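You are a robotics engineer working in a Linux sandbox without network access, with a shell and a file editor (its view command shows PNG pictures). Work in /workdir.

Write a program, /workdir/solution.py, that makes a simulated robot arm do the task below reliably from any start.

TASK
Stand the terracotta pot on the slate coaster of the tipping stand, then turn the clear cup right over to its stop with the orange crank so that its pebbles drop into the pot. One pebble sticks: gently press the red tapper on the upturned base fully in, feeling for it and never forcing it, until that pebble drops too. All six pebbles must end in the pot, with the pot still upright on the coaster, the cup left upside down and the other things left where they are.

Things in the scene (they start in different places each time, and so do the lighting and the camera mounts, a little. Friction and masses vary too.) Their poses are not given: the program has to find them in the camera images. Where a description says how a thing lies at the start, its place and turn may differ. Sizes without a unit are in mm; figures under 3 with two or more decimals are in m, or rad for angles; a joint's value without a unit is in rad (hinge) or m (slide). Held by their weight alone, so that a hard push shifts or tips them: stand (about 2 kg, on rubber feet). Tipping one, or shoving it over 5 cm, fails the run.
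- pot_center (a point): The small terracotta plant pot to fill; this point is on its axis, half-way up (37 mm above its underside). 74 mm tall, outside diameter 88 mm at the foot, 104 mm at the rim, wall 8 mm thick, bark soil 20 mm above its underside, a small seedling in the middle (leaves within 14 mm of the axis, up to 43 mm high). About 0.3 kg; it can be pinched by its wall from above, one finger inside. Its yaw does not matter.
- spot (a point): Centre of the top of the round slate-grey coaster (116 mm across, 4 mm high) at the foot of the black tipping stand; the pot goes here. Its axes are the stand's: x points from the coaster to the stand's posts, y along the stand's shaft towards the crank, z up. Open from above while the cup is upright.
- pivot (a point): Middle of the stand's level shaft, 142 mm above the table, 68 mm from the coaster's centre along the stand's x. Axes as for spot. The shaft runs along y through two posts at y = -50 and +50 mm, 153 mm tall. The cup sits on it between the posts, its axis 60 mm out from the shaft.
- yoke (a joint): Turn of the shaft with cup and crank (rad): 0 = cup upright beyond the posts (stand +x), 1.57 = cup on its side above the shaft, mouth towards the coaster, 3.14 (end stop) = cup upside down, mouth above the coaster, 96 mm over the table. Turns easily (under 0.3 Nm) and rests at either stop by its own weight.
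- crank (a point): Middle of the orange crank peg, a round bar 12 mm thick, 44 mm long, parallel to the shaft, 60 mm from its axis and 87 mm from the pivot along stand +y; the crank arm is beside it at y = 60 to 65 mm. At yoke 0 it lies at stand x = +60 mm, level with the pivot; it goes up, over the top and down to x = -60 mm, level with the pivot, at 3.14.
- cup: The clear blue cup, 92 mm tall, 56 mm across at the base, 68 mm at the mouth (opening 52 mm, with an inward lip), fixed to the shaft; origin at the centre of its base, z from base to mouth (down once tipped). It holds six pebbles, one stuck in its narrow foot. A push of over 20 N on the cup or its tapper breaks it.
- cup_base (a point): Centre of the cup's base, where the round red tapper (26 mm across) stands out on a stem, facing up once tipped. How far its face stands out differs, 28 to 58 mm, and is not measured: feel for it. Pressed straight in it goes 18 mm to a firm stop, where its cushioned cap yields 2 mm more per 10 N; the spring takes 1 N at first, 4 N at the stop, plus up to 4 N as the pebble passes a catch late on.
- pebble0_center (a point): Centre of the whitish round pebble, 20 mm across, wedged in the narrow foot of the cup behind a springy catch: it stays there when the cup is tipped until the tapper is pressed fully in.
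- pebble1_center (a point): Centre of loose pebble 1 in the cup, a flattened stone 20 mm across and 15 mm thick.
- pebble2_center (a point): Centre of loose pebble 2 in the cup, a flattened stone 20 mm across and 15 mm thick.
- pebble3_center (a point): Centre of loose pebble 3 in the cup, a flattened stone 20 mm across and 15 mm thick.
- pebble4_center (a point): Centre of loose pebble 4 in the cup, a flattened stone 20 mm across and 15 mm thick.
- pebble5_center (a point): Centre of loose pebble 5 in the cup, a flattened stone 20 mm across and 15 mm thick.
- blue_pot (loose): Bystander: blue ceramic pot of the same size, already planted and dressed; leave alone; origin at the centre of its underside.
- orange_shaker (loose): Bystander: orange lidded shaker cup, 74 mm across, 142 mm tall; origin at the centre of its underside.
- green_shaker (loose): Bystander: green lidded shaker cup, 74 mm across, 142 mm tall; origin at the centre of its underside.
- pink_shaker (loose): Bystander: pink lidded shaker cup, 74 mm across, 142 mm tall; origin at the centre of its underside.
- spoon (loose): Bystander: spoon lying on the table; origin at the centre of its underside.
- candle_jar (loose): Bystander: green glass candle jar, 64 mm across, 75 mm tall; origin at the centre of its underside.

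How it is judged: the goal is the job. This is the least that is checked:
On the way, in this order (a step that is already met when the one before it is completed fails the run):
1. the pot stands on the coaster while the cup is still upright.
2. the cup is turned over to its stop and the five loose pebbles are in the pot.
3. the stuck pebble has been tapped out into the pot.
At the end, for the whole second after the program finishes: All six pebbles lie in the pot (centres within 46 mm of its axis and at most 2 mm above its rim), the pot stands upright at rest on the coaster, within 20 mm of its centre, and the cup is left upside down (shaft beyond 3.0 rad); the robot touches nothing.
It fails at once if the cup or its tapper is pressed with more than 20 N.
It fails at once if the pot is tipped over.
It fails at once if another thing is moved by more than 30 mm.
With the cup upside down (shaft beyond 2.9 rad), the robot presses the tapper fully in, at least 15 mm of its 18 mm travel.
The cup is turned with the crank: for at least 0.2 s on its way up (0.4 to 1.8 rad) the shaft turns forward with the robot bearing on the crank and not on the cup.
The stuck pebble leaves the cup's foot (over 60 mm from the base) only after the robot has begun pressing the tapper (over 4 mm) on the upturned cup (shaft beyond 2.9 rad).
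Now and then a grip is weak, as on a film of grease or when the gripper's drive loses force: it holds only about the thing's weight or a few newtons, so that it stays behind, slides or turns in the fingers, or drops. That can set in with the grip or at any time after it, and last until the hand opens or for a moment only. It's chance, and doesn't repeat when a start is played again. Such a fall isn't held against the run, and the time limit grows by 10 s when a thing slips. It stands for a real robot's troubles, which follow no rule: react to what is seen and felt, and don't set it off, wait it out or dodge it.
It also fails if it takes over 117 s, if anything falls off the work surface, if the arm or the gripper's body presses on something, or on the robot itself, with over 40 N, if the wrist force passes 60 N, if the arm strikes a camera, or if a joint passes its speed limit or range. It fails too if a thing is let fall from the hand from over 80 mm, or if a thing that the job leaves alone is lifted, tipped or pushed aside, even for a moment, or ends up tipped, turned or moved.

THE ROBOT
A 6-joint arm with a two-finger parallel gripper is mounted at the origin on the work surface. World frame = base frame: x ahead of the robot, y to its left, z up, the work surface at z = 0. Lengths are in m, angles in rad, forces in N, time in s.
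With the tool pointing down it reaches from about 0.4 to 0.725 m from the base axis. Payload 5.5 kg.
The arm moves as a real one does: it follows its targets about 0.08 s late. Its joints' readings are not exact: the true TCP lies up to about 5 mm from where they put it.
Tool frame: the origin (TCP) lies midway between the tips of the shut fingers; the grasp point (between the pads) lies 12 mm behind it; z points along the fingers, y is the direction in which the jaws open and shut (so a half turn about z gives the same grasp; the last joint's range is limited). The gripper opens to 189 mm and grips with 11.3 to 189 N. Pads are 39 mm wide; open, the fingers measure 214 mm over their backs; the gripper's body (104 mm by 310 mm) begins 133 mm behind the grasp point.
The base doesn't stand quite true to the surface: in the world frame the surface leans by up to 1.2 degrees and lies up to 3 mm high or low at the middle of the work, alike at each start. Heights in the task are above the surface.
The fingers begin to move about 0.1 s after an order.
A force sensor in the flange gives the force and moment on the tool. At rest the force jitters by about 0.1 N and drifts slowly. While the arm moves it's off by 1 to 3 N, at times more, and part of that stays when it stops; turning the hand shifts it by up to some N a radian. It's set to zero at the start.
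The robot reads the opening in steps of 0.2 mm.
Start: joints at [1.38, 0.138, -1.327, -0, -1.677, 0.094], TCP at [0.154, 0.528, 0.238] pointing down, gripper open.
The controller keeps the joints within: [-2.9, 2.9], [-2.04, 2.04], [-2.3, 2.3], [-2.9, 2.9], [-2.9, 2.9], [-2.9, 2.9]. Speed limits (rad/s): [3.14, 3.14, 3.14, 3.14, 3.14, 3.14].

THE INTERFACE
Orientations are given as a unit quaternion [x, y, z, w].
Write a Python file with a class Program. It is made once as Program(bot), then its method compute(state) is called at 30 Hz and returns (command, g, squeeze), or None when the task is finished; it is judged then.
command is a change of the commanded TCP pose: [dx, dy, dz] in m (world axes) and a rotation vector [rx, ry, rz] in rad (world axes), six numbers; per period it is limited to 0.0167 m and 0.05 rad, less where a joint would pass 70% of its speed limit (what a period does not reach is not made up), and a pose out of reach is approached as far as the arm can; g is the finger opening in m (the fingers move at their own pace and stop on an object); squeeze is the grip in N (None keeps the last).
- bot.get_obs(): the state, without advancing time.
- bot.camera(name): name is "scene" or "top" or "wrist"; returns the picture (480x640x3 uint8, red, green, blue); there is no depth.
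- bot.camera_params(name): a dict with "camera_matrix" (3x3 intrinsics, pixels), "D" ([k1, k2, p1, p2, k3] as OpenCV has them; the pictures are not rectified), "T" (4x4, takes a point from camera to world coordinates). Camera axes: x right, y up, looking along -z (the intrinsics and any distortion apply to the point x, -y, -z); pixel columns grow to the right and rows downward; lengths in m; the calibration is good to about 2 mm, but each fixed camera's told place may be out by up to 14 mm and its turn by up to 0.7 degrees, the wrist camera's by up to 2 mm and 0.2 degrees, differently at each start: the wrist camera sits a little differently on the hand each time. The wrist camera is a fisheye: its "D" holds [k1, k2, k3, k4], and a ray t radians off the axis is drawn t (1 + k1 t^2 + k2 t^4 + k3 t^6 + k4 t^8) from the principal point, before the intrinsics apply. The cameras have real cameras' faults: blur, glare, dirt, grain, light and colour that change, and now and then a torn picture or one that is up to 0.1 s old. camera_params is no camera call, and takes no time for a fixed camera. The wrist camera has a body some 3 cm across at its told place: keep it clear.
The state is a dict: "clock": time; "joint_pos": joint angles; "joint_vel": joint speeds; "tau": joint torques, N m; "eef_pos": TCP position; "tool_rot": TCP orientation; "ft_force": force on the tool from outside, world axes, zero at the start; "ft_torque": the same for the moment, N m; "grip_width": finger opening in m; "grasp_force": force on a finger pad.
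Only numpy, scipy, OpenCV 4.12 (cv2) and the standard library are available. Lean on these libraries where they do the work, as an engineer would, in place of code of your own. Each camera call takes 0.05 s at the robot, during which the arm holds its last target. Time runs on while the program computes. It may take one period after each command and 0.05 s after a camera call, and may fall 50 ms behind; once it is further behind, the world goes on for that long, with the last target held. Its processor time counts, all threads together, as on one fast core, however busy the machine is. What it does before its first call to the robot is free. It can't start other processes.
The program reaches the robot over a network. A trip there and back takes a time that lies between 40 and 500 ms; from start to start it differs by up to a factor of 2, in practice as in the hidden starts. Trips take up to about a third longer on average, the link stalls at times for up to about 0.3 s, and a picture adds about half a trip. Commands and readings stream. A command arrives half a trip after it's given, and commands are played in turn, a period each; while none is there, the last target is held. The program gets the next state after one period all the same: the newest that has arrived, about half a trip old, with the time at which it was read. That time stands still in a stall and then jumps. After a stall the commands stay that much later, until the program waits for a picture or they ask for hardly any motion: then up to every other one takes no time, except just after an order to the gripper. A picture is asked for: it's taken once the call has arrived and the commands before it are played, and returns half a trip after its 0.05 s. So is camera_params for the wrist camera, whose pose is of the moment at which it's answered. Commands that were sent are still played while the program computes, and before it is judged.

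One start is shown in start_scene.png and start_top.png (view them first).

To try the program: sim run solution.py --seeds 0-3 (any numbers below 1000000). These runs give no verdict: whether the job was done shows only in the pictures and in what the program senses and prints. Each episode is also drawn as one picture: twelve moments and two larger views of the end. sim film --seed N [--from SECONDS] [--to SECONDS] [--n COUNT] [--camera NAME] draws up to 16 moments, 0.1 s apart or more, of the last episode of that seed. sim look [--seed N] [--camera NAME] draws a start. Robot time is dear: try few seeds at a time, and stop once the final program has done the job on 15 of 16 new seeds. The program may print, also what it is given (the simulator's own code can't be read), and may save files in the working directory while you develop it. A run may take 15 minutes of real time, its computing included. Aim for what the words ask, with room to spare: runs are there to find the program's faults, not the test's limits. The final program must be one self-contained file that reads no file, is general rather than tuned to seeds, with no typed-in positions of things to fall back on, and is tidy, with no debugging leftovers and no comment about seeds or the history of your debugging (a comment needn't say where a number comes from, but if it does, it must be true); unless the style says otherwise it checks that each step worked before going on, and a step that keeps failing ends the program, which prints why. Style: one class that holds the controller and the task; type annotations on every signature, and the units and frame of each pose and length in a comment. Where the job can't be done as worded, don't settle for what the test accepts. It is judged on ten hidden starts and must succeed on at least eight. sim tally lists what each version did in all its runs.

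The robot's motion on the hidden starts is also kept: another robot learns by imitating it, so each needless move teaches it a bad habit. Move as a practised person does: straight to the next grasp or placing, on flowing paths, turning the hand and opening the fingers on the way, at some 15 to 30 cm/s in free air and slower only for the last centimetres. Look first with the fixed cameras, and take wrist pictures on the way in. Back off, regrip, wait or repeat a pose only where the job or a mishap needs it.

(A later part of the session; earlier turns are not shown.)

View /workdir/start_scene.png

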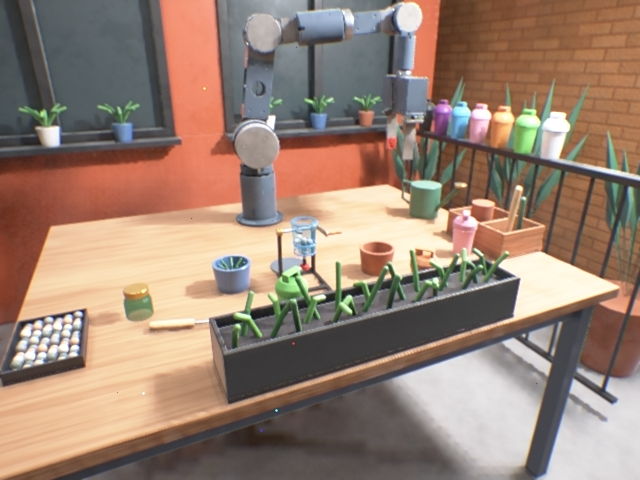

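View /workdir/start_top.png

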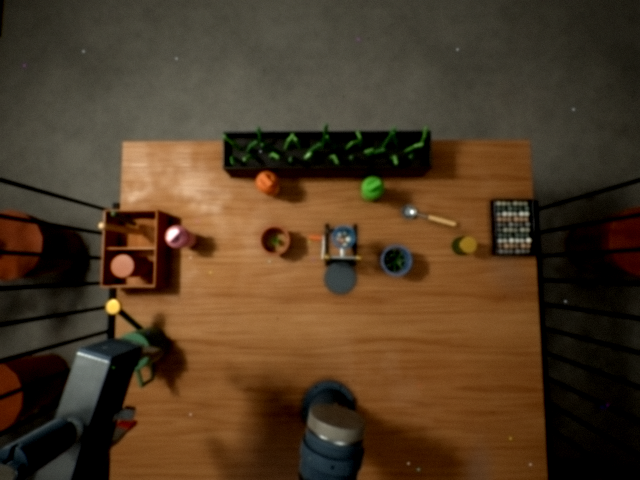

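```bash
cd /workdir; cat > solution.py <<'E'
"""Stand the pot on the coaster, crank the cup over it and tap the stuck pebble out.

Lengths are in m, angles in rad, forces in N and times in s. A "pose" is a 4x4 matrix
from a thing's own frame to the world (robot base) frame.
Stand frame: origin on the table under the coaster's centre, x towards the posts,
y towards the crank, z up. Pot frame: origin at the centre of its underside, z up.
Tool frame: origin at the TCP, z along the fingers, y across the jaws.

Things are found roughly by colour in the overhead picture, then exactly by fitting their
outlines to wrist pictures taken on the way to each grasp.
"""
from collections import deque
from collections.abc import Callable, Generator, Sequence
from functools import partial
from itertools import product
from typing import Any

import cv2
import numpy as np
from scipy import ndimage
from scipy.interpolate import BSpline
from scipy.optimize import minimize
from scipy.spatial.distance import cdist
from scipy.spatial.transform import Rotation

Array = np.ndarray
Vector = Array | Sequence[float]
Span = tuple[float, float]
View = dict[str, Any]  # a picture, its camera's parameters and what is derived from them
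Model = Callable[[Array], Array]  # eye (m, thing's frame) -> outline rows [point, tangent]
Match = tuple[Array, float]  # a pose and how well it fits a picture
Command = tuple[Array, float, float]
Steps = Generator[Command, None, Any]

EX, EY, EZ = np.eye(3)

# The stand (m, stand frame).
COASTER_RADIUS = 0.058
COASTER_TOP = 0.004
PIVOT = np.array([0.068, 0.0, 0.142])
CRANK_RADIUS = 0.060
CUP_HALF_HEIGHT = 0.046
TAPPER_LOWEST_STOP = 0.010  # height of the pressed tapper's face over the cup's base
TAPPER_HIGHEST_FACE = 0.058  # the same for the free tapper
STAND_OBSTACLES = np.array([  # x, y and radius of what a carried pot must pass
    [0.068, -0.050, 0.012], [0.068, 0.052, 0.014], [0.128, 0.0, 0.034], [0.128, 0.085, 0.024]])

# The pot (m, pot frame) and the bystanders.
POT_HEIGHT = 0.074
POT_RIM_RADIUS = 0.052
POT_WALL = 0.008
POT_WALL_SLOPE = 0.108  # rad from the vertical
BYSTANDER_RADIUS = 0.045

# Grasps.
POT_GRASP = np.array([-0.0445, 0.0, 0.048])  # TCP from the pot's origin (m, stand axes)
POT_OPENING = 0.036  # m
POT_GRIP = 17.0  # N
CARRY_HEIGHT = 0.040  # m under the pot: low, so that a dropped pot lands on its foot
PLACE_TOLERANCE = 0.011  # m from the coaster's centre
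PEG_GRASP_Y = 0.092  # m, stand frame: the pads stay clear of the crank arm
PEG_DEPTH = 0.016  # m from the fingertips to the peg's axis
PEG_OPENING = 0.030  # m
PEG_GRIP = 12.0  # N
PRESS_FORCE = 9.5  # N: more than the tapper's spring and catch together
ATTEMPTS = 4

# Motion.
PERIOD = 1 / 30  # s
TRAVEL_SPEED = 0.28  # m/s
CARRY_SPEED = 0.22  # m/s
LANDING_SPEED = 0.04  # m/s
TURN_SPEED = 1.4  # rad/s
ACCELERATION = 0.8  # m/s^2

# Vision.
CELL = 0.004  # m between the nodes of GRID
GRID = np.dstack(np.meshgrid(  # x, y (m, world frame) of the plan view of the table
    np.arange(0.24, 0.90, CELL), np.arange(-0.60, 0.60, CELL), indexing="ij"))
IN_REACH = np.abs(np.linalg.norm(GRID, axis=2) - 0.54) < 0.19
EDGE_BINS = 12  # edge directions per half turn
GOOD_FIT = 0.2  # least outline score that is believed


# ---------------------------------------------------------------- geometry

def make_pose(position: Vector, turn: Vector = (0, 0, 0)) -> Array:
    """Pose from a position (m) and a rotation vector (rad), both in the parent frame."""
    pose = np.eye(4)
    pose[:3, :3] = Rotation.from_rotvec(turn).as_matrix()
    pose[:3, 3] = position
    return pose


def changed(pose: Array, shift: Vector, turn: Vector = (0, 0, 0)) -> Array:
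    """The pose shifted (m) and turned (rad) about its own origin, in world axes."""
    result = make_pose(pose[:3, 3] + shift, turn)
    result[:3, :3] = result[:3, :3] @ pose[:3, :3]
    return result


def apply(pose: Array, points: Vector) -> Array:
    """Points (m) taken from the pose's own frame to its parent frame."""
    return np.asarray(points) @ pose[:3, :3].T + pose[:3, 3]


def unit(vectors: Array) -> Array:
    return vectors / np.maximum(np.linalg.norm(vectors, axis=-1, keepdims=True), 1e-12)


def heading(vector: Array) -> float:
    """Angle (rad) of a world vector about the vertical."""
    return float(np.arctan2(vector[1], vector[0]))


def crank_point(yoke: float, y: float) -> Array:
    """Point (m, stand frame) on the crank peg's axis, y (m) along the shaft, at yoke (rad)."""
    return PIVOT + [CRANK_RADIUS * np.cos(yoke), y, CRANK_RADIUS * np.sin(yoke)]


def project(view: View, points: Array) -> Array:
    """Pixels (column, row) of points (m, world frame)."""
    local = apply(np.linalg.inv(view["T"]), points) * [1, -1, -1]
    lens = cv2.fisheye.projectPoints if len(view["D"]) == 4 else cv2.projectPoints
    pixels = lens(local.reshape(-1, 1, 3), np.zeros(3), np.zeros(3),
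                  view["camera_matrix"], view["D"])[0]
    return pixels.reshape(*points.shape[:-1], 2)


# ---------------------------------------------------------------- outline models
# Lengths here are in m, in the frame of the thing that is modelled.

def circle(centre: Array, radius: float, count: int) -> Array:
    """Outline rows of a level circle."""
    angle = np.linspace(0, 2 * np.pi, count, endpoint=False)
    out = np.c_[np.cos(angle), np.sin(angle), 0 * angle]
    return np.c_[centre + radius * out, np.cross(EZ, out)]


def bar(eye: Array, start: Vector, end: Vector, half: float | Vector, count: int) -> Array:
    """Outline rows of a bar: round with radius half, or square with half widths in x, y, z."""
    axis = unit(np.subtract(end, start))
    side = unit(np.cross(axis, start - eye))
    offset = half * side if np.isscalar(half) else half * np.sign(side)
    line = np.linspace(start, end, count)
    return np.c_[np.vstack([line + offset, line - offset]), np.tile(axis, (2 * count, 1))]


def unhidden(rows: Array, eye: Array, centres: Array, radius: float) -> Array:
    """The rows that none of the balls at these centres hides from the eye."""
    ray = rows[:, :3] - eye
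    along = unit(ray) @ (centres - eye).T
    miss = np.sum((centres - eye) ** 2, axis=1) - along ** 2
    nearer = along < np.linalg.norm(ray, axis=1, keepdims=True)
    return rows[~np.any((miss < radius ** 2) & nearer, axis=1)]


def pot_model(eye: Array) -> Array:
    """The outer and inner edges of the rim, which are the same from every eye above it."""
    top = POT_HEIGHT * EZ
    return np.vstack([circle(top, POT_RIM_RADIUS, 72), circle(top, POT_RIM_RADIUS - POT_WALL, 60)])


def yoke_model(eye: Array, yoke: float) -> Array:
    """The cup's upper end and the crank, at either stop (yoke 0 or pi)."""
    top = crank_point(yoke, 0) + CUP_HALF_HEIGHT * EZ
    radii = (0.034, 0.026) if yoke < np.pi / 2 else (0.028,)
    return np.vstack([
        *(circle(top, radius, 32) for radius in radii),
        bar(eye, crank_point(yoke, 0.068), crank_point(yoke, 0.107), 0.006, 14),
        bar(eye, PIVOT + 0.0625 * EY, crank_point(yoke, 0.0625), (0, 0.0025, 0.008), 12)])


def stand_model(eye: Array, yoke: float = 0.0, with_pot: bool = False) -> Array:
    """Coaster, shaft, cross bar, rails, posts and bearings, and the yoke at yoke (rad)."""
    fixed = [circle(COASTER_TOP * EZ, COASTER_RADIUS, 64),
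             bar(eye, PIVOT - 0.040 * EY, PIVOT + 0.040 * EY, 0.005, 20),
             bar(eye, (0.170, -0.04, 0.002), (0.170, 0.04, 0.002), (0.007, 0, 0.002), 8)]
    for y in (-0.050, 0.050):
        fixed += [bar(eye, (0.080, y, 0.003), (0.190, y, 0.003), (0, 0.006, 0.003), 14),
                  bar(eye, (0.068, y, 0.020), (0.068, y, 0.120), (0.005, 0.005, 0), 8),
                  bar(eye, PIVOT + (y - 0.005) * EY, PIVOT + (y + 0.005) * EY, 0.011, 4)]
    cup = crank_point(yoke, 0) + np.outer((-0.03, 0, 0.03), EZ)
    rows = unhidden(np.vstack(fixed), eye, cup, 0.034)
    if with_pot:
        rows = unhidden(rows, eye, np.outer((0.045, 0.075), EZ), POT_RIM_RADIUS)
    return np.vstack([rows, yoke_model(eye, yoke)])


# ---------------------------------------------------------------- fitting outlines

def colour_planes(image: Array) -> Array:
    """Redness, blueness and log brightness, whose contrasts depend little on the exposure."""
    r, g, b = cv2.split(cv2.GaussianBlur(image.astype(np.float32), (0, 0), 0.7))
    total = r + g + b
    total += 15 + 0.15 * np.median(total[::8, ::8])
    return cv2.merge([(r - g) / total, (b - (r + g) / 2) / total, np.log(total)])


def edge_maps(planes: Array) -> Array:
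    """Edge evidence (0 to 1) as [direction of the edge's normal, row, column]."""
    planes = planes * np.float32([5, 3, 1])
    dx, dy = (cv2.Sobel(planes, -1, *order, scale=0.125) for order in ((1, 0), (0, 1)))
    xx, xy, yy = (cv2.transform(p, np.ones((1, 3))) for p in (dx * dx, dx * dy, dy * dy))
    size = np.sqrt(xx + yy) + 1e-6
    knee = 2.5 * np.median(size[::4, ::4]) + cv2.blur(size, (15, 15))
    gain = 1 / (size * (size + knee))
    cos2, sin2 = (xx - yy) * gain, 2 * xy * gain
    return np.array([cv2.addWeighted(cos2, np.cos(angle), sin2, np.sin(angle), 0).clip(0)
                     for angle in np.linspace(0, 2 * np.pi, EDGE_BINS, endpoint=False)])


def make_view(image: Array, params: dict[str, Any]) -> View:
    planes = colour_planes(image)
    return {**params, "planes": planes, "edges": edge_maps(planes)}


def behind_hand(view: View, points: Array) -> Array:
    """Which points (m, world frame) the gripper hides from the wrist camera."""
    to_tool = np.linalg.inv(view["tool"])  # lengths below are in m, tool frame
    eye = apply(to_tool, view["T"][:3, 3])
    ray = apply(to_tool, points) - eye
    hidden = eye[0] + ray[:, 0] * (-0.145 - eye[2]) / ray[:, 2] < 0.039
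    for back in np.linspace(0, 0.14, 15):
        x, y = (eye[:2] + ray[:, :2] * (-back - eye[2]) / ray[:, 2:]).T
        out = np.abs(y) - view["opening"] / 2
        hidden |= (np.abs(x) < 0.022) & (out > -0.002) & (out < min(0.015 + 0.3 * back, 0.04))
    return hidden


def outline(view: View, model: Model, pose: Array) -> tuple[Array, Array, Array]:
    """The visible outline: pixels, edge-direction bins, and pixels per unit change of pose.

    A change of pose is a shift (m) and a turn (rad) about the thing's origin, in world axes.
    """
    rows = model(apply(np.linalg.inv(pose), view["T"][:3, 3]))
    points, tangents = apply(pose, rows[:, :3]), rows[:, 3:] @ pose[:3, :3].T
    step = 1e-4  # m
    pixels, *moved = project(view, points + np.vstack([np.zeros(3), step * np.eye(3)])[:, None])
    slope = (np.dstack(moved) - pixels[..., None]) / step
    along = np.einsum("nij,nj->ni", slope, tangents)
    bins = np.round(np.arctan2(along[:, 0], -along[:, 1]) / np.pi * EDGE_BINS).astype(int)
    jacobian = np.dstack([slope, np.cross((points - pose[:3, 3])[:, None], slope)])
    seen = np.all((pixels > 0) & (pixels < view["planes"].shape[1::-1]), axis=1)
    if "tool" in view:
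        seen &= ~behind_hand(view, points)
    return pixels[seen], bins[seen] % EDGE_BINS, jacobian[seen]


def search(view: View, model: Model, pose: Array, span: float, step: float,
           turn: float = 0.0) -> Match:
    """Best match within span (m) and turn (rad) of pose, on a level grid of pitch step (m)."""
    pixels, bins, jacobian = outline(view, model, pose)
    if len(pixels) < 30:
        return pose, 0.0
    shifts = np.linspace(-span, span, 2 * round(span / step) + 1)
    yaws = np.linspace(-turn, turn, 2 * round(turn / 0.03) + 1)
    changes = np.stack(np.meshgrid(shifts, shifts, 0, 0, 0, yaws), axis=-1).reshape(-1, 6)
    _, height, width = view["edges"].shape
    u, v = (np.clip(pixels[:, i] + 0.5 + changes @ jacobian[:, i].T, 0, size - 1).astype(int)
            for i, size in enumerate((width, height)))
    scores = view["edges"].ravel()[(bins * height + v) * width + u].mean(axis=1)
    return changed(pose, *np.split(changes[scores.argmax()], 2)), float(scores.max())


def refine(view: View, model: Model, pose: Array, spread: Vector) -> Match:
    """Sub-pixel match near pose. spread: how far its shift (m) and turn (rad) may be out."""
    pixels, bins, jacobian = outline(view, model, pose)
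    if len(pixels) < 30:
        return pose, 0.0
    jacobian = jacobian * spread

    def cost(change: Array, maps: Array) -> tuple[float, Array]:
        u, v = (pixels + jacobian @ change).T
        here, left, right, up, down = (
            ndimage.map_coordinates(maps, [bins, v + dv, u + du], order=1)
            for du, dv in ((0, 0), (-0.5, 0), (0.5, 0), (0, -0.5), (0, 0.5)))
        slope = (right - left) @ jacobian[:, 0] + (down - up) @ jacobian[:, 1]
        return 0.15 * change @ change - here.sum(), 0.3 * change - slope

    best = np.zeros(6)
    for blur in (1.5, 0.6):  # pixels
        blurred = np.array([cv2.GaussianBlur(m, (0, 0), blur) for m in view["edges"]])
        fit = minimize(cost, best, args=(blurred,), jac=True, method="L-BFGS-B",
                       options={"maxfun": 40})
        best = fit.x
    return changed(pose, *np.split(best * spread, 2)), float(-fit.fun / len(pixels))


def best_of(matches: Sequence[Match]) -> Match:
    return max(matches, key=lambda match: match[1])


def fit_pot(view: View, guesses: Sequence[Array], span: float) -> Match:
    """The pot in a wrist view, within span (m) of one of the guessed poses."""
    matches = [search(view, pot_model, guess, span, 0.002) for guess in guesses]
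    matches = [match for match in matches if match[1] > 0 and not is_blue(view, match[0])]
    if not matches:
        return guesses[0], 0.0
    return refine(view, pot_model, best_of(matches)[0], (0.01, 0.01, 0.005, 0, 0, 0))


def is_blue(view: View, pose: Array) -> bool:
    """Whether the pot at pose is the blue one, whose outline is the same."""
    u, v = outline(view, pot_model, pose)[0].astype(int).T
    return bool(np.median(view["planes"][v, u, 0]) < -0.005)


def fit_stand(view: View, model: Model, guesses: Sequence[Array], span: float) -> Match:
    """The stand in a wrist view, within span (m) of one of the guessed poses."""
    pose, _ = best_of([search(view, model, guess, span, span / 7, 6 * span) for guess in guesses])
    return refine(view, model, pose, (0.01, 0.01, 0.005, 0.01, 0.01, 0.05))


# ---------------------------------------------------------------- searching the table

def plan_view(view: View, height: float) -> Array:
    """The colour planes resampled on GRID, at a height (m) above the table."""
    nodes = GRID[::5, ::5] + 2 * CELL
    pixels = project(view, np.dstack([nodes, np.full(nodes.shape[:2], height)]))
    pixels = cv2.resize(pixels.astype(np.float32), None, fx=5, fy=5)[:len(GRID), :GRID.shape[1]]
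    return cv2.remap(view["planes"], pixels, None, cv2.INTER_LINEAR,
                     borderMode=cv2.BORDER_REPLICATE)


def ring_match(plane: Array, radii: Vector, levels: Vector, noise: float = 0.01) -> Array:
    """Normalised correlation of a plan view with a round pattern: levels at radii (m)."""
    cells = int(radii[-1] / CELL) + 1
    radius = np.hypot(*np.mgrid[-cells:cells + 1, -cells:cells + 1]) * CELL
    window = (radius <= radii[-1]) / np.sum(radius <= radii[-1])
    pattern = np.interp(radius, radii, levels)
    pattern -= np.sum(pattern * window)
    pattern /= np.sqrt(np.sum(pattern ** 2 * window))
    variance = cv2.filter2D(plane ** 2, -1, window) - cv2.filter2D(plane, -1, window) ** 2
    return cv2.filter2D(plane, -1, pattern * window) / np.sqrt(variance.clip(0) + noise ** 2)


def peaks(score: Array, least: float, count: int) -> list[tuple[int, int]]:
    """The GRID cells of the highest local maxima."""
    cells = np.argwhere((score == ndimage.maximum_filter(score, 13)) & (score > least))
    return sorted(map(tuple, cells), key=lambda cell: -score[cell])[:count]


def likeliest(matches: Sequence[Match]) -> list[Array]:
    """The best pose and its close rivals, best first."""
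    ranked = sorted(matches, key=lambda match: -match[1])
    return [pose for pose, score in ranked[:3] if score > max(0.6 * ranked[0][1], 0.05)]


def find_pot(view: View) -> list[Array]:
    """Likely poses of the pot: a red ring with a dark inside and a rim's outline."""
    red, _, light = cv2.split(plan_view(view, 0.07))
    colour = ring_match(red, (0, 0.010, 0.026, 0.040, 0.048, 0.057, 0.068),
                        (-0.6, -0.6, 0.5, 1, 1, 0, 0))
    colour += 0.3 * ring_match(light, (0, 0.010, 0.020, 0.036, 0.048, 0.060),
                               (-0.5, -0.5, -1, -1, 0, 0), 0.05)
    matches = []
    for cell in peaks(colour * IN_REACH, 0.1, 8):
        pose, score = search(view, pot_model, make_pose([*GRID[cell], 0]), 0.012, 0.002)
        matches.append((pose, score * colour[cell]))
    return likeliest(matches)


def find_stand(view: View) -> list[Array]:
    """Likely poses of the stand: a grey disc, a blue cup beyond it and the stand's outline."""
    coaster = ring_match(plan_view(view, COASTER_TOP)[..., 1], (0, 0.053, 0.063, 0.076),
                         (1, 1, 0, 0))
    cup = ring_match(plan_view(view, 0.165)[..., 1], (0, 0.012, 0.020, 0.028, 0.039, 0.050),
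                     (0.6, 0.6, 1, 1, 0, 0))
    yaws = np.arange(-1.2, 1.2, 0.05)
    to_cup = crank_point(0, 0)[0] / CELL * np.c_[np.cos(yaws), np.sin(yaws)]
    matches = []
    for cell in peaks(coaster * IN_REACH, 0.1, 6):
        cups = ndimage.map_coordinates(cup, (cell + to_cup).T, order=1)
        for k in np.flatnonzero((cups == ndimage.maximum_filter(cups, 9)) & (cups > 0.15)):
            guess = make_pose([*GRID[cell], 0], yaws[k] * EZ)
            pose, score = search(view, stand_model, guess, 0.009, 0.003, 0.14)
            matches.append((pose, score * np.sqrt(coaster[cell] * cups[k])))
    return likeliest(matches)


def find_round_things(view: View) -> Array:
    """Places (m, world frame) of shaker-sized patches of colour that are not shadows."""
    red, _, light = cv2.split(plan_view(view, 0.11))
    disc = (0, 0.032, 0.044, 0.060), (1, 1, 0, 0)
    score = np.abs(ring_match(red, *disc)) + (ring_match(light, *disc, 0.2) + 0.3).clip(max=0)
    return np.array([[*GRID[cell], 0] for cell in peaks(score, 0.55, 20)]).reshape(-1, 3)


# ---------------------------------------------------------------- paths

def curve(controls: Sequence[Vector]) -> Array:
    """Points (m, the controls' frame) on a smooth curve from the first control to the last."""
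    degree = min(3, len(controls) - 1)
    knots = np.r_[[0] * degree, np.linspace(0, 1, len(controls) - degree + 1), [1] * degree]
    return BSpline(knots, np.array(controls), degree)(np.linspace(0, 1, 200))


def distances(path: Array) -> Array:
    """Length (m) along the path to each of its points."""
    return np.r_[0, np.cumsum(np.linalg.norm(np.diff(path, axis=0), axis=1) + 1e-9)]


def schedule(path: Array, limit: Array) -> Array:
    """Length (m) along the path after each period, from rest to rest, within limit (m/s)."""
    length = distances(path)
    bend = np.linalg.norm(np.gradient(unit(np.gradient(path, axis=0)), length, axis=0), axis=1)
    squared = np.minimum(limit ** 2, ACCELERATION / (bend + 1e-6))
    squared[[0, -1]] = 0
    speed = np.sqrt(np.min(squared + 2 * ACCELERATION * np.abs(length[:, None] - length), axis=1))
    times = np.r_[0, np.cumsum(2 * np.diff(length) / (speed[1:] + speed[:-1]))]
    ticks = np.arange(-1, times[-1] / PERIOD + 3) * PERIOD
    return ndimage.uniform_filter1d(np.interp(ticks, times, length), 5, mode="nearest")


def carry_path(start: Array, end: Array, obstacles: Array) -> Array:
    """Low path of the pot's origin past obstacles (rows x, y, radius); all in m, stand frame."""
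    def cost(track: Array) -> float:
        gaps = cdist(track, obstacles[:, :2]) - obstacles[:, 2] - POT_RIM_RADIUS
        wanted = np.minimum(0.025, np.minimum(gaps[0], gaps[-1]))
        return distances(track)[-1] + 30 * np.sum((wanted - gaps.min(axis=0)).clip(0))

    bends = product(start[0] / 2 - np.linspace(0, 0.3, 21), start[1] * np.array([0.5, 0.8, 1.1]))
    track = min((curve([start[:2], bend, end[:2]]) for bend in bends), key=cost)
    level = [[*track[i], start[2] + CARRY_HEIGHT] for i in (0, 25, 60, 100, 140, 175, 199)]
    return curve([start, start + 0.7 * CARRY_HEIGHT * EZ, *level, end + 0.4 * CARRY_HEIGHT * EZ, end])


def hand_down(yaw: float, lean: float = 0.0) -> Rotation:
    """Tool pointing down, its x axis at yaw (rad, world), leaning by lean (rad) to its +y."""
    return Rotation.from_euler("ZX", [yaw, np.pi + lean])


# ---------------------------------------------------------------- the program

class Program:
    """The controller and the task: generators that yield one command for each period."""

    def __init__(self, bot: Any) -> None:
        cv2.setNumThreads(1)
        self.bot = bot
        self.state = bot.get_obs()
        self.position = np.array(self.state["eef_pos"])  # commanded TCP (m, world frame)
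        self.rotation = Rotation.from_quat(self.state["tool_rot"])  # commanded, tool to world
        self.opening = POT_OPENING  # commanded (m)
        self.squeeze = POT_GRIP  # commanded (N)
        self.forces: deque[Array] = deque(maxlen=4)  # latest wrist forces (N, world axes)
        self.lens = bot.camera_params("wrist")
        self.mount = np.linalg.inv(self.tool_pose()) @ self.lens["T"]  # camera to tool frame
        self.stand = np.eye(4)  # pose of the stand
        self.pot = np.eye(4)  # pose of the pot
        self.obstacles = STAND_OBSTACLES  # rows x, y, radius (m, stand frame)
        self.steps = self.task()

    def compute(self, state: dict[str, Any]) -> Command | None:
        self.state = state
        self.forces.append(np.array(state["ft_force"]))
        try:
            return next(self.steps, None)
        except RuntimeError as reason:
            print(f"Stopped: {reason}")
            return None

    # ------------------------------------------------------------ sensing

    def tool_pose(self) -> Array:
        """Measured pose of the tool."""
        turn = Rotation.from_quat(self.state["tool_rot"]).as_rotvec()
        return make_pose(self.state["eef_pos"], turn)

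    def force(self) -> Array:
        """Wrist force (N, world axes), averaged over the latest readings."""
        return np.mean(self.forces, axis=0)

    def arrived(self) -> bool:
        """Whether the readings have caught up with the commands."""
        return bool(np.linalg.norm(self.position - self.state["eef_pos"]) < 0.002)

    def on_stand(self, points: Vector) -> Array:
        """Points (m) taken from the stand frame to the world frame."""
        return apply(self.stand, points)

    def from_stand(self, points: Vector) -> Array:
        """Points (m) taken from the world frame to the stand frame."""
        return apply(np.linalg.inv(self.stand), points)

    def look(self) -> Steps:
        """Let the arm come to rest and return a wrist view."""
        yield from self.hold(0.17)
        image = self.bot.camera("wrist")
        self.state = self.bot.get_obs()
        tool = self.tool_pose()
        return make_view(image, {**self.lens, "T": tool @ self.mount, "tool": tool,
                                 "opening": self.state["grip_width"]})

    # ------------------------------------------------------------ controller

    def command(self, position: Array, rotation: Rotation) -> Command:
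        """One period's command, to a TCP position (m) and orientation in the world frame."""
        change = np.r_[position - self.position, (rotation * self.rotation.inv()).as_rotvec()]
        self.position, self.rotation = position, rotation
        return change, self.opening, self.squeeze

    def hold(self, duration: float, until: Callable[[], bool] | None = None) -> Steps:
        """Keep still for duration (s), or until the condition is met."""
        for _ in range(round(duration / PERIOD)):
            if until and until():
                return
            yield self.command(self.position, self.rotation)

    def follow(self, path: Array, rotation: Rotation | None = None, turn: Span = (0, 1),
               speed: float | Array = TRAVEL_SPEED, landing: float = 0.0,
               trouble: Callable[[], bool] | None = None) -> Steps:
        """Run along path (m, world frame); return False if trouble() cut the move short.

        The hand turns to rotation over the share turn of the way. The last landing (m) is slow.
        """
        length = distances(path)
        start = self.rotation
        swing = np.zeros(3) if rotation is None else (rotation * start.inv()).as_rotvec()
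        share = np.interp(length / length[-1], turn, (0, 1))
        turned = 0.6 * share + 0.2 * (1 - np.cos(np.pi * share))
        turn_rate = np.gradient(turned, length) * np.linalg.norm(swing)  # rad/m
        limit = np.minimum(speed, TURN_SPEED / (turn_rate + 1e-6))
        limit = np.where(length > length[-1] - landing, limit.clip(max=LANDING_SPEED), limit)
        for done in schedule(path, limit):
            if trouble and trouble():
                return False
            position = np.array([np.interp(done, length, axis) for axis in path.T])
            spin = Rotation.from_rotvec(np.interp(done, length, turned) * swing)
            yield self.command(position, spin * start)
        return True

    def grip(self, squeeze: float, widths: Span) -> Steps:
        """Shut the fingers softly; return whether they hold something within widths (m)."""
        self.squeeze = squeeze
        for self.opening in np.r_[np.linspace(widths[1], widths[0], 5), 0.0]:
            yield from self.hold(PERIOD)

        def shut() -> bool:
            width, force = self.state["grip_width"], self.state["grasp_force"]
            return width < widths[0] or (width < widths[1] and force > 0.6 * squeeze)

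        yield from self.hold(1.2, shut)
        return widths[0] < self.state["grip_width"] < widths[1]

    def release(self, opening: float) -> Steps:
        """Open to opening (m). Commands are played in turn, so a short hold is enough."""
        self.opening = opening
        yield from self.hold(0.2)

    def feel_down(self, push: Callable[[], float], threshold: float, floor: float,
                  leads: tuple[Vector, Vector]) -> Steps:
        """Lower the TCP until push() passes threshold (N); False if it gets to floor (m, world z).

        Readings come late, so the target may only run ahead of the newest one by a lead (m)
        that shrinks as the push grows; leads is a table of (pushes, leads). That bounds the
        force however slow the link is.
        """
        while push() < threshold:
            if self.position[2] < floor:
                return False
            lead = np.interp(push(), *leads)
            room = self.position[2] - (self.state["eef_pos"][2] - lead)
            speed = np.clip(6 * room, 0.0006, 3 * lead)  # m/s
            yield self.command(self.position - speed * PERIOD * EZ, self.rotation)
        return True

    # ------------------------------------------------------------ task

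    def task(self) -> Steps:
        yield from self.survey()
        yield from self.place_pot()
        yield from self.turn_cup()
        yield from self.press_tapper()
        print("Done: the pot is on the coaster, the cup is turned and the tapper was pressed home.")

    def work_yaw(self) -> float:
        """Yaw (rad, world) of the hand for all grasps: jaws across the shaft, camera to -y."""
        return heading(self.stand[:3, 0]) - np.pi / 2

    def survey(self) -> Steps:
        """Find the pot and the stand from overhead, then from the wrist on the way to the pot."""
        for _ in range(ATTEMPTS):
            top = make_view(self.bot.camera("top"), self.bot.camera_params("top"))
            pots, stands = find_pot(top), find_stand(top)
            if pots and stands:
                break
        else:
            raise RuntimeError("the overhead camera does not show the pot and the stand")
        self.pot, self.stand = pots[0], stands[0]
        things = find_round_things(top)
        known = np.vstack([self.pot[:3, 3], self.on_stand([[0, 0, 0], crank_point(0, 0)])])
        others = self.from_stand(things[cdist(things[:, :2], known[:, :2]).min(axis=1) > 0.09])
        self.obstacles = np.vstack([STAND_OBSTACLES, others * [1, 1, 0] + BYSTANDER_RADIUS * EZ])

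        yield from self.go_over_pot()
        for _ in range(ATTEMPTS):
            view = yield from self.look()
            self.pot, pot_score = fit_pot(view, pots, 0.04)
            if pot_score < GOOD_FIT:
                pots = find_pot(view) or pots
                continue
            # The overhead camera's error is much the same for the stand as for the pot.
            error = min((self.pot[:3, 3] - pot[:3, 3] for pot in pots), key=np.linalg.norm)
            guesses = [changed(stand, shift) for stand in stands for shift in (error, 0 * error)]
            self.stand, stand_score = fit_stand(view, stand_model, guesses, 0.018)
            if stand_score > GOOD_FIT:
                return
        raise RuntimeError("the wrist camera does not show the pot and the stand")

    def go_over_pot(self) -> Steps:
        """Swing to a spot above the pot from which the wrist camera also sees the stand."""
        to_stand = (self.on_stand(PIVOT) - self.pot[:3, 3]) * [1, 1, 0]
        passes_stand = to_stand[1] > 0
        ahead = unit(np.cross(to_stand, EZ)) * (1 if passes_stand else -1)
        goal = self.pot[:3, 3] - 0.06 * ahead + 0.3 * passes_stand * to_stand + 0.215 * EZ
        middle = 0.58 * unit((goal + self.position) * [1, 1, 0]) + 0.25 * EZ
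        yaw = heading(ahead) - (0 if passes_stand else 0.5)
        yield from self.follow(curve([self.position, middle, goal]), hand_down(yaw))

    def place_pot(self) -> Steps:
        """Move the pot until a wrist picture shows it in the middle of the coaster."""
        for _ in range(ATTEMPTS):
            if (yield from self.grasp_pot()) and (yield from self.carry_pot()):
                yield from self.go_over_peg(0.0)
                view = yield from self.look_at_stand(0.0)
            else:
                yield from self.release(POT_OPENING)
                clear = self.position - 0.05 * self.rotation.apply(EZ)
                above = np.r_[clear[:2], 0.215] - self.stand[:3, :3] @ [0.02, -0.04, 0]
                yield from self.follow(curve([self.position, clear, above]))
                view = yield from self.look()
            yield from self.refind_pot(view)
            if np.linalg.norm(self.from_stand(self.pot[:3, 3])[:2]) < PLACE_TOLERANCE:
                return
            print("The pot is not on the middle of the coaster; taking it again.")
        raise RuntimeError("the pot could not be stood on the coaster")

    def refind_pot(self, view: View) -> Steps:
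        """Find the pot near where it was let go, or failing that anywhere in view."""
        for attempt in range(ATTEMPTS):
            guesses = [self.pot] + (find_pot(view) if attempt else [])
            pot, score = fit_pot(view, guesses, 0.05)
            if score > GOOD_FIT:
                self.pot = pot
                return
            view = yield from self.look()
        raise RuntimeError("the pot is not seen standing upright")

    def grasp_pot(self) -> Steps:
        """Pinch the wall on the side away from the posts, the hand leaning as the wall does."""
        rotation = hand_down(self.work_yaw(), POT_WALL_SLOPE)
        goal = self.pot[:3, 3] + self.stand[:3, :3] @ POT_GRASP
        back = -rotation.apply(EZ)
        controls = [self.position, goal + 0.13 * back, goal + 0.06 * back, goal]
        if self.from_stand(self.position)[0] > PIVOT[0] > self.from_stand(goal)[0]:
            controls.insert(1, np.r_[goal[:2], self.position[2] + 0.02])  # over the shaft
        self.opening = POT_OPENING
        yield from self.follow(curve(controls), rotation, (0, 0.8), landing=0.006)
        return (yield from self.grip(POT_GRIP, (0.006, 0.020)))

    def carry_pot(self) -> Steps:
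        """Carry the pot to the coaster and set it down; False if it slipped on the way."""
        offset = self.position - self.pot[:3, 3]  # TCP from the pot's origin (m, world axes)
        width, unloaded = self.state["grip_width"], self.force()

        def slipped() -> bool:
            return abs(self.state["grip_width"] - width) > 0.003

        def trouble() -> bool:
            if not slipped():
                self.pot[:2, 3] = (self.state["eef_pos"] - offset)[:2]
            return slipped() or np.linalg.norm(self.force() - unloaded) > 20

        path = carry_path(self.from_stand(self.pot[:3, 3]), (COASTER_TOP + 0.004) * EZ,
                          self.obstacles)
        path = self.on_stand(path) + offset
        carried = yield from self.follow(path, speed=CARRY_SPEED, landing=0.008, trouble=trouble)
        yield from self.hold(0.8, self.arrived)
        carried = carried and not trouble()
        if self.state["grip_width"] > 0.006 and self.force()[2] < unloaded[2] + 3:
            hanging = self.force()[2]
            yield from self.feel_down(
                lambda: np.inf if self.state["grip_width"] < 0.006 else self.force()[2] - hanging,
                2.5, path[-1, 2] - 0.018, ([0], [0.0022 if carried else 0.005]))
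        if carried:
            yield from self.release(POT_OPENING)
        return carried

    def go_over_peg(self, yoke: float) -> Steps:
        """Leave the pot and rise round the post to a spot above the peg at yoke (rad)."""
        over = crank_point(yoke, PEG_GRASP_Y) + 0.045 * EZ  # m, stand frame, as are the next two
        controls = self.on_stand([[-0.04, 0.06, 0.17], [0.03, 0.10, 0.195], over])
        clear = self.position - 0.06 * self.rotation.apply(EZ)
        yield from self.follow(curve([self.position, clear, *controls]),
                               hand_down(self.work_yaw()), (0.2, 1))

    def look_at_stand(self, *yokes: float) -> Steps:
        """Refit the stand; return the view, with the best of these yoke angles (rad) in it."""
        for _ in range(ATTEMPTS):
            view = yield from self.look()
            fits = {yoke: fit_stand(view, partial(stand_model, yoke=yoke, with_pot=True),
                                    [self.stand], 0.014) for yoke in yokes}
            stand, score = best_of(list(fits.values()))
            if score > GOOD_FIT:
                self.stand = stand
                yoke = max(yokes, key=lambda angle: search(
                    view, partial(yoke_model, yoke=angle), stand, 0.002, 0.001)[1])
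                return {**view, "yoke": yoke}
        raise RuntimeError("the stand is not seen where it was")

    def turn_cup(self) -> Steps:
        """Crank until a wrist picture shows the cup upside down."""
        for _ in range(ATTEMPTS):
            if np.linalg.norm(self.from_stand(self.position) - crank_point(0, PEG_GRASP_Y)) > 0.07:
                over = self.on_stand(crank_point(0, PEG_GRASP_Y) + 0.045 * EZ)
                via = self.on_stand([PIVOT[0], PEG_GRASP_Y, 0.22])
                yield from self.follow(curve([self.position, np.r_[self.position[:2], via[2]],
                                              via, over]), hand_down(self.work_yaw()))
                yield from self.look_at_stand(0.0)
            yield from self.crank()
            yield from self.release(PEG_OPENING)
            yield from self.follow(curve([self.position, self.position + 0.055 * EZ]))
            view = yield from self.look_at_stand(0.0, np.pi)
            if view["yoke"] > np.pi / 2:
                return
            print("The cup is still upright; taking the crank again.")
        raise RuntimeError("the cup could not be turned over")

    def crank(self) -> Steps:
        """Pinch the peg lightly, so that it can turn between the pads, and lead it to the stop."""
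        yokes = np.linspace(0, np.pi, 200)
        arc = self.on_stand([crank_point(yoke, PEG_GRASP_Y) for yoke in yokes]) - PEG_DEPTH * EZ
        self.opening = PEG_OPENING
        yield from self.follow(curve([self.position, arc[0] + 0.035 * EZ, arc[0]]),
                               hand_down(self.work_yaw()), (0, 0.6), landing=0.004)
        free = self.force()
        if not (yield from self.grip(PEG_GRIP, (0.009, 0.017))):
            return
        # Should the peg slip out, fingers that stay nearly as wide as it cannot jam on top of it.
        self.opening = self.state["grip_width"] - 0.003
        lost = self.state["grip_width"] - 0.002

        def trouble() -> bool:
            return self.state["grip_width"] < lost or np.linalg.norm(self.force() - free) > 35

        speed = np.interp(yokes, (0, 0.5, 1.5, 2.0), (0.05, 0.09, 0.09, 0.06))  # slow for the pour
        yield from self.follow(arc, speed=speed, landing=0.006, trouble=trouble)

    def press_tapper(self) -> Steps:
        """Press the tapper to its firm stop with the shut fingertips, then lift clear."""
        base = crank_point(np.pi, 0) + CUP_HALF_HEIGHT * EZ  # m, stand frame
        over = self.on_stand(base + (TAPPER_HIGHEST_FACE + 0.025) * EZ)
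        start = self.on_stand(base + (TAPPER_HIGHEST_FACE - 0.004) * EZ)
        floor = self.on_stand(base + (TAPPER_LOWEST_STOP - 0.007) * EZ)[2]
        self.opening = 0.0
        controls = [self.position, np.r_[self.position[:2], over[2]], over + 0.005 * EZ, over, start]
        yield from self.follow(curve(controls), hand_down(self.work_yaw()), landing=0.012)
        yield from self.hold(0.8, self.arrived)
        free = self.force()[2]

        def push() -> float:
            """Force on the tapper (N). The two pads share it and feel it before the wrist does."""
            return max(self.state["ft_force"][2] - free, 2 * self.state["grasp_force"])

        leads = (1.6, 3.5, 6.0, PRESS_FORCE), (0.008, 0.003, 0.0024, 0.0016)
        pressed = yield from self.feel_down(push, PRESS_FORCE, floor, leads)
        yield from self.hold(0.15)
        yield from self.follow(curve([self.position, over]))
        if not pressed:
            raise RuntimeError("the tapper's stop was not felt")
E
cat > dev/log.py <<'E'

import pickle as _pk, hashlib as _hl, os as _os
np.set_printoptions(precision=4,suppress=True,linewidth=160)
_Base=Program
_views=[]; _mv=make_view
def make_view(image,params):
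    v=_mv(image,params); _views.append((image,params)); return v
_fits=[]
def _wrapfit(f):
    def g(view,*a):
        r=f(view,*a); _fits.append((len(_views)-1,f.__name__,a[0].keywords if isinstance(a[0],partial) else {},r))
        print('    ',f.__name__,r[0][:3,3],Rotation.from_matrix(r[0][:3,:3]).as_euler('ZYX') if 'stand' in f.__name__ else '',round(r[1],2)); return r
    return g
fit_pot=_wrapfit(fit_pot); fit_stand=_wrapfit(fit_stand)
class Program(_Base):
    def __init__(s,bot):
        _views.clear(); _fits.clear(); s.rows=[]; s.marks=[]; s.side=[]; super().__init__(bot)
    def task(s):
        try: yield from super().task()
        except RuntimeError as e: print('STOPPED',e); return
        print('end',round(s.state['clock'],1),'pot off',s.from_stand(s.pot[:3,3]))
        s.marks.append((s.state['clock'],'end'))
        if not INSPECT: return
        s.opening=0.15
        y=heading(s.stand[:3,0])
        yield from _Base.follow(s,curve([s.position,s.on_stand([-0.03,0,0.36]),s.on_stand([-0.2,0,0.3]),s.on_stand([-0.17,0,0.12])]),Rotation.from_euler('ZXY',[y,np.pi,0.55]))
        yield from s.look()
    def compute(s,st):
        c=super().compute(st) if st['clock']<80 else None
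        s.rows.append(np.r_[st['clock'],st['eef_pos'],s.position,st['ft_force'],st['ft_torque'],st['grip_width'],st['grasp_force'],st['joint_pos']])
        if c is None:
            import time
            name=f"data/run{int(time.time())%1000000:06d}_{_hl.md5(_views[0][0].tobytes()).hexdigest()[:3]}.pkl"
            _pk.dump(dict(views=_views,rows=np.array(s.rows),marks=s.marks,stand=s.stand,fits=_fits),open(name,'wb')); print(name)
        return c
def _wrap(n):
    f=getattr(_Base,n)
    def g(s,*a,**k):
        t=s.state['clock']; s.marks.append((t,n)); i=len(s.rows)
        r=yield from f(s,*a,**k)
        if n in ('carry_pot','crank','press_tapper') or r is False:
            R=np.array(s.rows[i:])[:,7:10]
            print(f"{t:.1f}-{s.state['clock']:.1f} {n} {r} dF max {np.abs(R-R[0]).max(0).round(1)}")
        return r
    setattr(Program,n,g)
for _n in ('grasp_pot','grip','carry_pot','feel_down','release','crank','press_tapper'): _wrap(_n)
E
cat > dev/mk.sh <<'E'
(cat solution.py; echo "INSPECT=${1:-1}"; cat dev/log.py; [ -n "$2" ] && cat $2) > dev/try.py
E
cat > dev/show.py <<'E'
import sys,pickle,glob; sys.path.insert(0,'.')
from solution import *
fs=sorted(glob.glob('data/run??????_*'))[-int(sys.argv[1]):]; rows=[]
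for f in fs:
    d=pickle.load(open(f,'rb')); row=[]; n=len(d['views'])
    for i in ([1,2,3,4] if n<=5 else [1,n-3,n-2,n-1]):
        if i>=n: row.append(np.zeros((400,400,3),np.uint8)); continue
        im,p=d['views'][i]; v=make_view(im,p); g=np.log(.45)/np.log(np.clip(np.median(im[100:300,200:440])/255,.03,.9))
        big=cv2.resize((255*(im[...,::-1]/255.)**np.clip(g,.4,2)).astype(np.uint8),None,fx=3,fy=3,interpolation=cv2.INTER_CUBIC)
        fits=[x for x in d['fits'] if x[0]==i]; allu=[]
        for name in ('fit_pot','fit_stand'):
            c=[x for x in fits if x[1]==name]
            if not c: continue
            _,_,kw,(pose,sc)=max(c,key=lambda x:x[3][1])
            u=outline(v,pot_model if name=='fit_pot' else partial(stand_model,**kw),pose)[0]; allu+=list(u)
            for q in u: cv2.circle(big,(int(q[0]*3+1.5),int(q[1]*3+1.5)),1,(255,0,255),-1)
        if allu: allu=np.array(allu); c=(allu.min(0)+allu.max(0))/2; h=(allu.max(0)-allu.min(0)).max()/2+10
        else: c=project(v,apply(d['stand'],[[0,0,.085]]))[0]; h=85
        crop=cv2.getRectSubPix(big,(int(h*6),int(h*6)),tuple(c*3)); crop=cv2.resize(crop,(400,400),interpolation=cv2.INTER_AREA)
        cv2.putText(crop,f[-7:-4],(5,15),0,.5,(255,255,255)); row.append(crop)
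    rows.append(np.hstack(row))
cv2.imwrite('pics/m.png',np.vstack(rows))
E
sh dev/mk.sh; sim run dev/try.py --seeds 0-2; python3 dev/show.py 3; python3 dev/plot.py $(ls data/run??????_* | tail -1)
```

View /workdir/pics/m.png

View /workdir/pics/plot.png

```text
seed 0: ran (29.13 s, 0.68 s of it while the program computed)
  peaks (forces smoothed over 0.04 s; joint_speed as a share of its limit): {'wrist_N': 27.38, 'joint_speed': 0.5}
  printed:
         fit_pot [ 0.4518  0.1771 -0.0018]  0.29
         fit_stand [ 0.5279 -0.063  -0.001 ] [-0.4976 -0.0019  0.0232] 0.32
    6.2-10.8 carry_pot True dF max [ 7.9  4.2 12.1]
         fit_stand [ 0.5302 -0.0638  0.0032] [-0.493  -0.0028  0.0233] 0.3
         fit_pot [ 0.5252 -0.061  -0.0034]  0.33
    13.0-17.4 crank None dF max [16.3  8.6 25.4]
         fit_stand [ 0.5291 -0.0628  0.    ] [-0.4943 -0.0054  0.0233] 0.21
         fit_stand [ 0.5289 -0.0626  0.003 ] [-0.4926 -0.0075  0.0268] 0.33
    18.8-25.3 press_tapper None dF max [3.7 3.9 9.1]
    Done: the pot is on the coaster, the cup is turned and the tapper was pressed home.
    end 25.3 pot off [-0.0041 -0.0005 -0.0064]
    data/run217367_f48.pkl
seed 1: ran (28.74 s, 0.5 s of it while the program computed)
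  peaks (forces smoothed over 0.04 s; joint_speed as a share of its limit): {'wrist_N': 24.57, 'joint_speed': 0.7}
  printed:
         fit_pot [ 0.3917 -0.3743 -0.0085]  0.38
         fit_stand [ 0.4826 -0.0723  0.0008] [ 0.0636 -0.0166  0.0063] 0.41
    6.6-11.3 carry_pot True dF max [ 5.7  5.  10.6]
         fit_stand [ 0.4838 -0.0715  0.0017] [ 0.063  -0.0176  0.013 ] 0.37
         fit_pot [ 0.4819 -0.0704 -0.0007]  0.41
    13.3-17.5 crank None dF max [16.1 12.4 23.4]
         fit_stand [ 0.4823 -0.0718  0.0004] [ 0.0661 -0.0176  0.0137] 0.25
         fit_stand [ 0.4816 -0.0716  0.0034] [ 0.0615 -0.019   0.0169] 0.38
    18.9-25.1 press_tapper None dF max [6.8 2.1 9.6]
    Done: the pot is on the coaster, the cup is turned and the tapper was pressed home.
    end 25.1 pot off [ 0.0003  0.0011 -0.0041]
    data/run217361_dc1.pkl
seed 2: ran (28.94 s, 0.73 s of it while the program computed)
  peaks (forces smoothed over 0.04 s; joint_speed as a share of its limit): {'wrist_N': 23.63, 'joint_speed': 0.47}
  printed:
         fit_pot [ 0.6112 -0.2577 -0.0051]  0.48
         fit_stand [ 0.4494  0.0206 -0.0036] [-0.2779 -0.014   0.0014] 0.35
    8.0-12.2 carry_pot True dF max [6.7 5.6 9.1]
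         fit_stand [0.4498 0.0247 0.0035] [-0.2902 -0.007   0.0112] 0.34
         fit_pot [ 0.4471  0.0236 -0.0008]  0.43
    14.4-18.6 crank None dF max [15.5  6.4 21.9]
         fit_stand [ 0.4484  0.0242 -0.0006] [-0.2897 -0.0084  0.0089] 0.25
         fit_stand [0.4477 0.0248 0.0008] [-0.2883 -0.0025  0.0182] 0.39
    20.1-25.1 press_tapper None dF max [ 4.8  3.9 11.3]
    Done: the pot is on the coaster, the cup is turned and the tapper was pressed home.
    end 25.1 pot off [-0.0002 -0.0014 -0.0015]
    data/run217362_1ee.pkl
seed 0 drawn, picture: /workdir/pics/film_7_0.png
seed 1 drawn, picture: /workdir/pics/film_7_1.png
seed 2 drawn, picture: /workdir/pics/film_7_2.png
3 run
```

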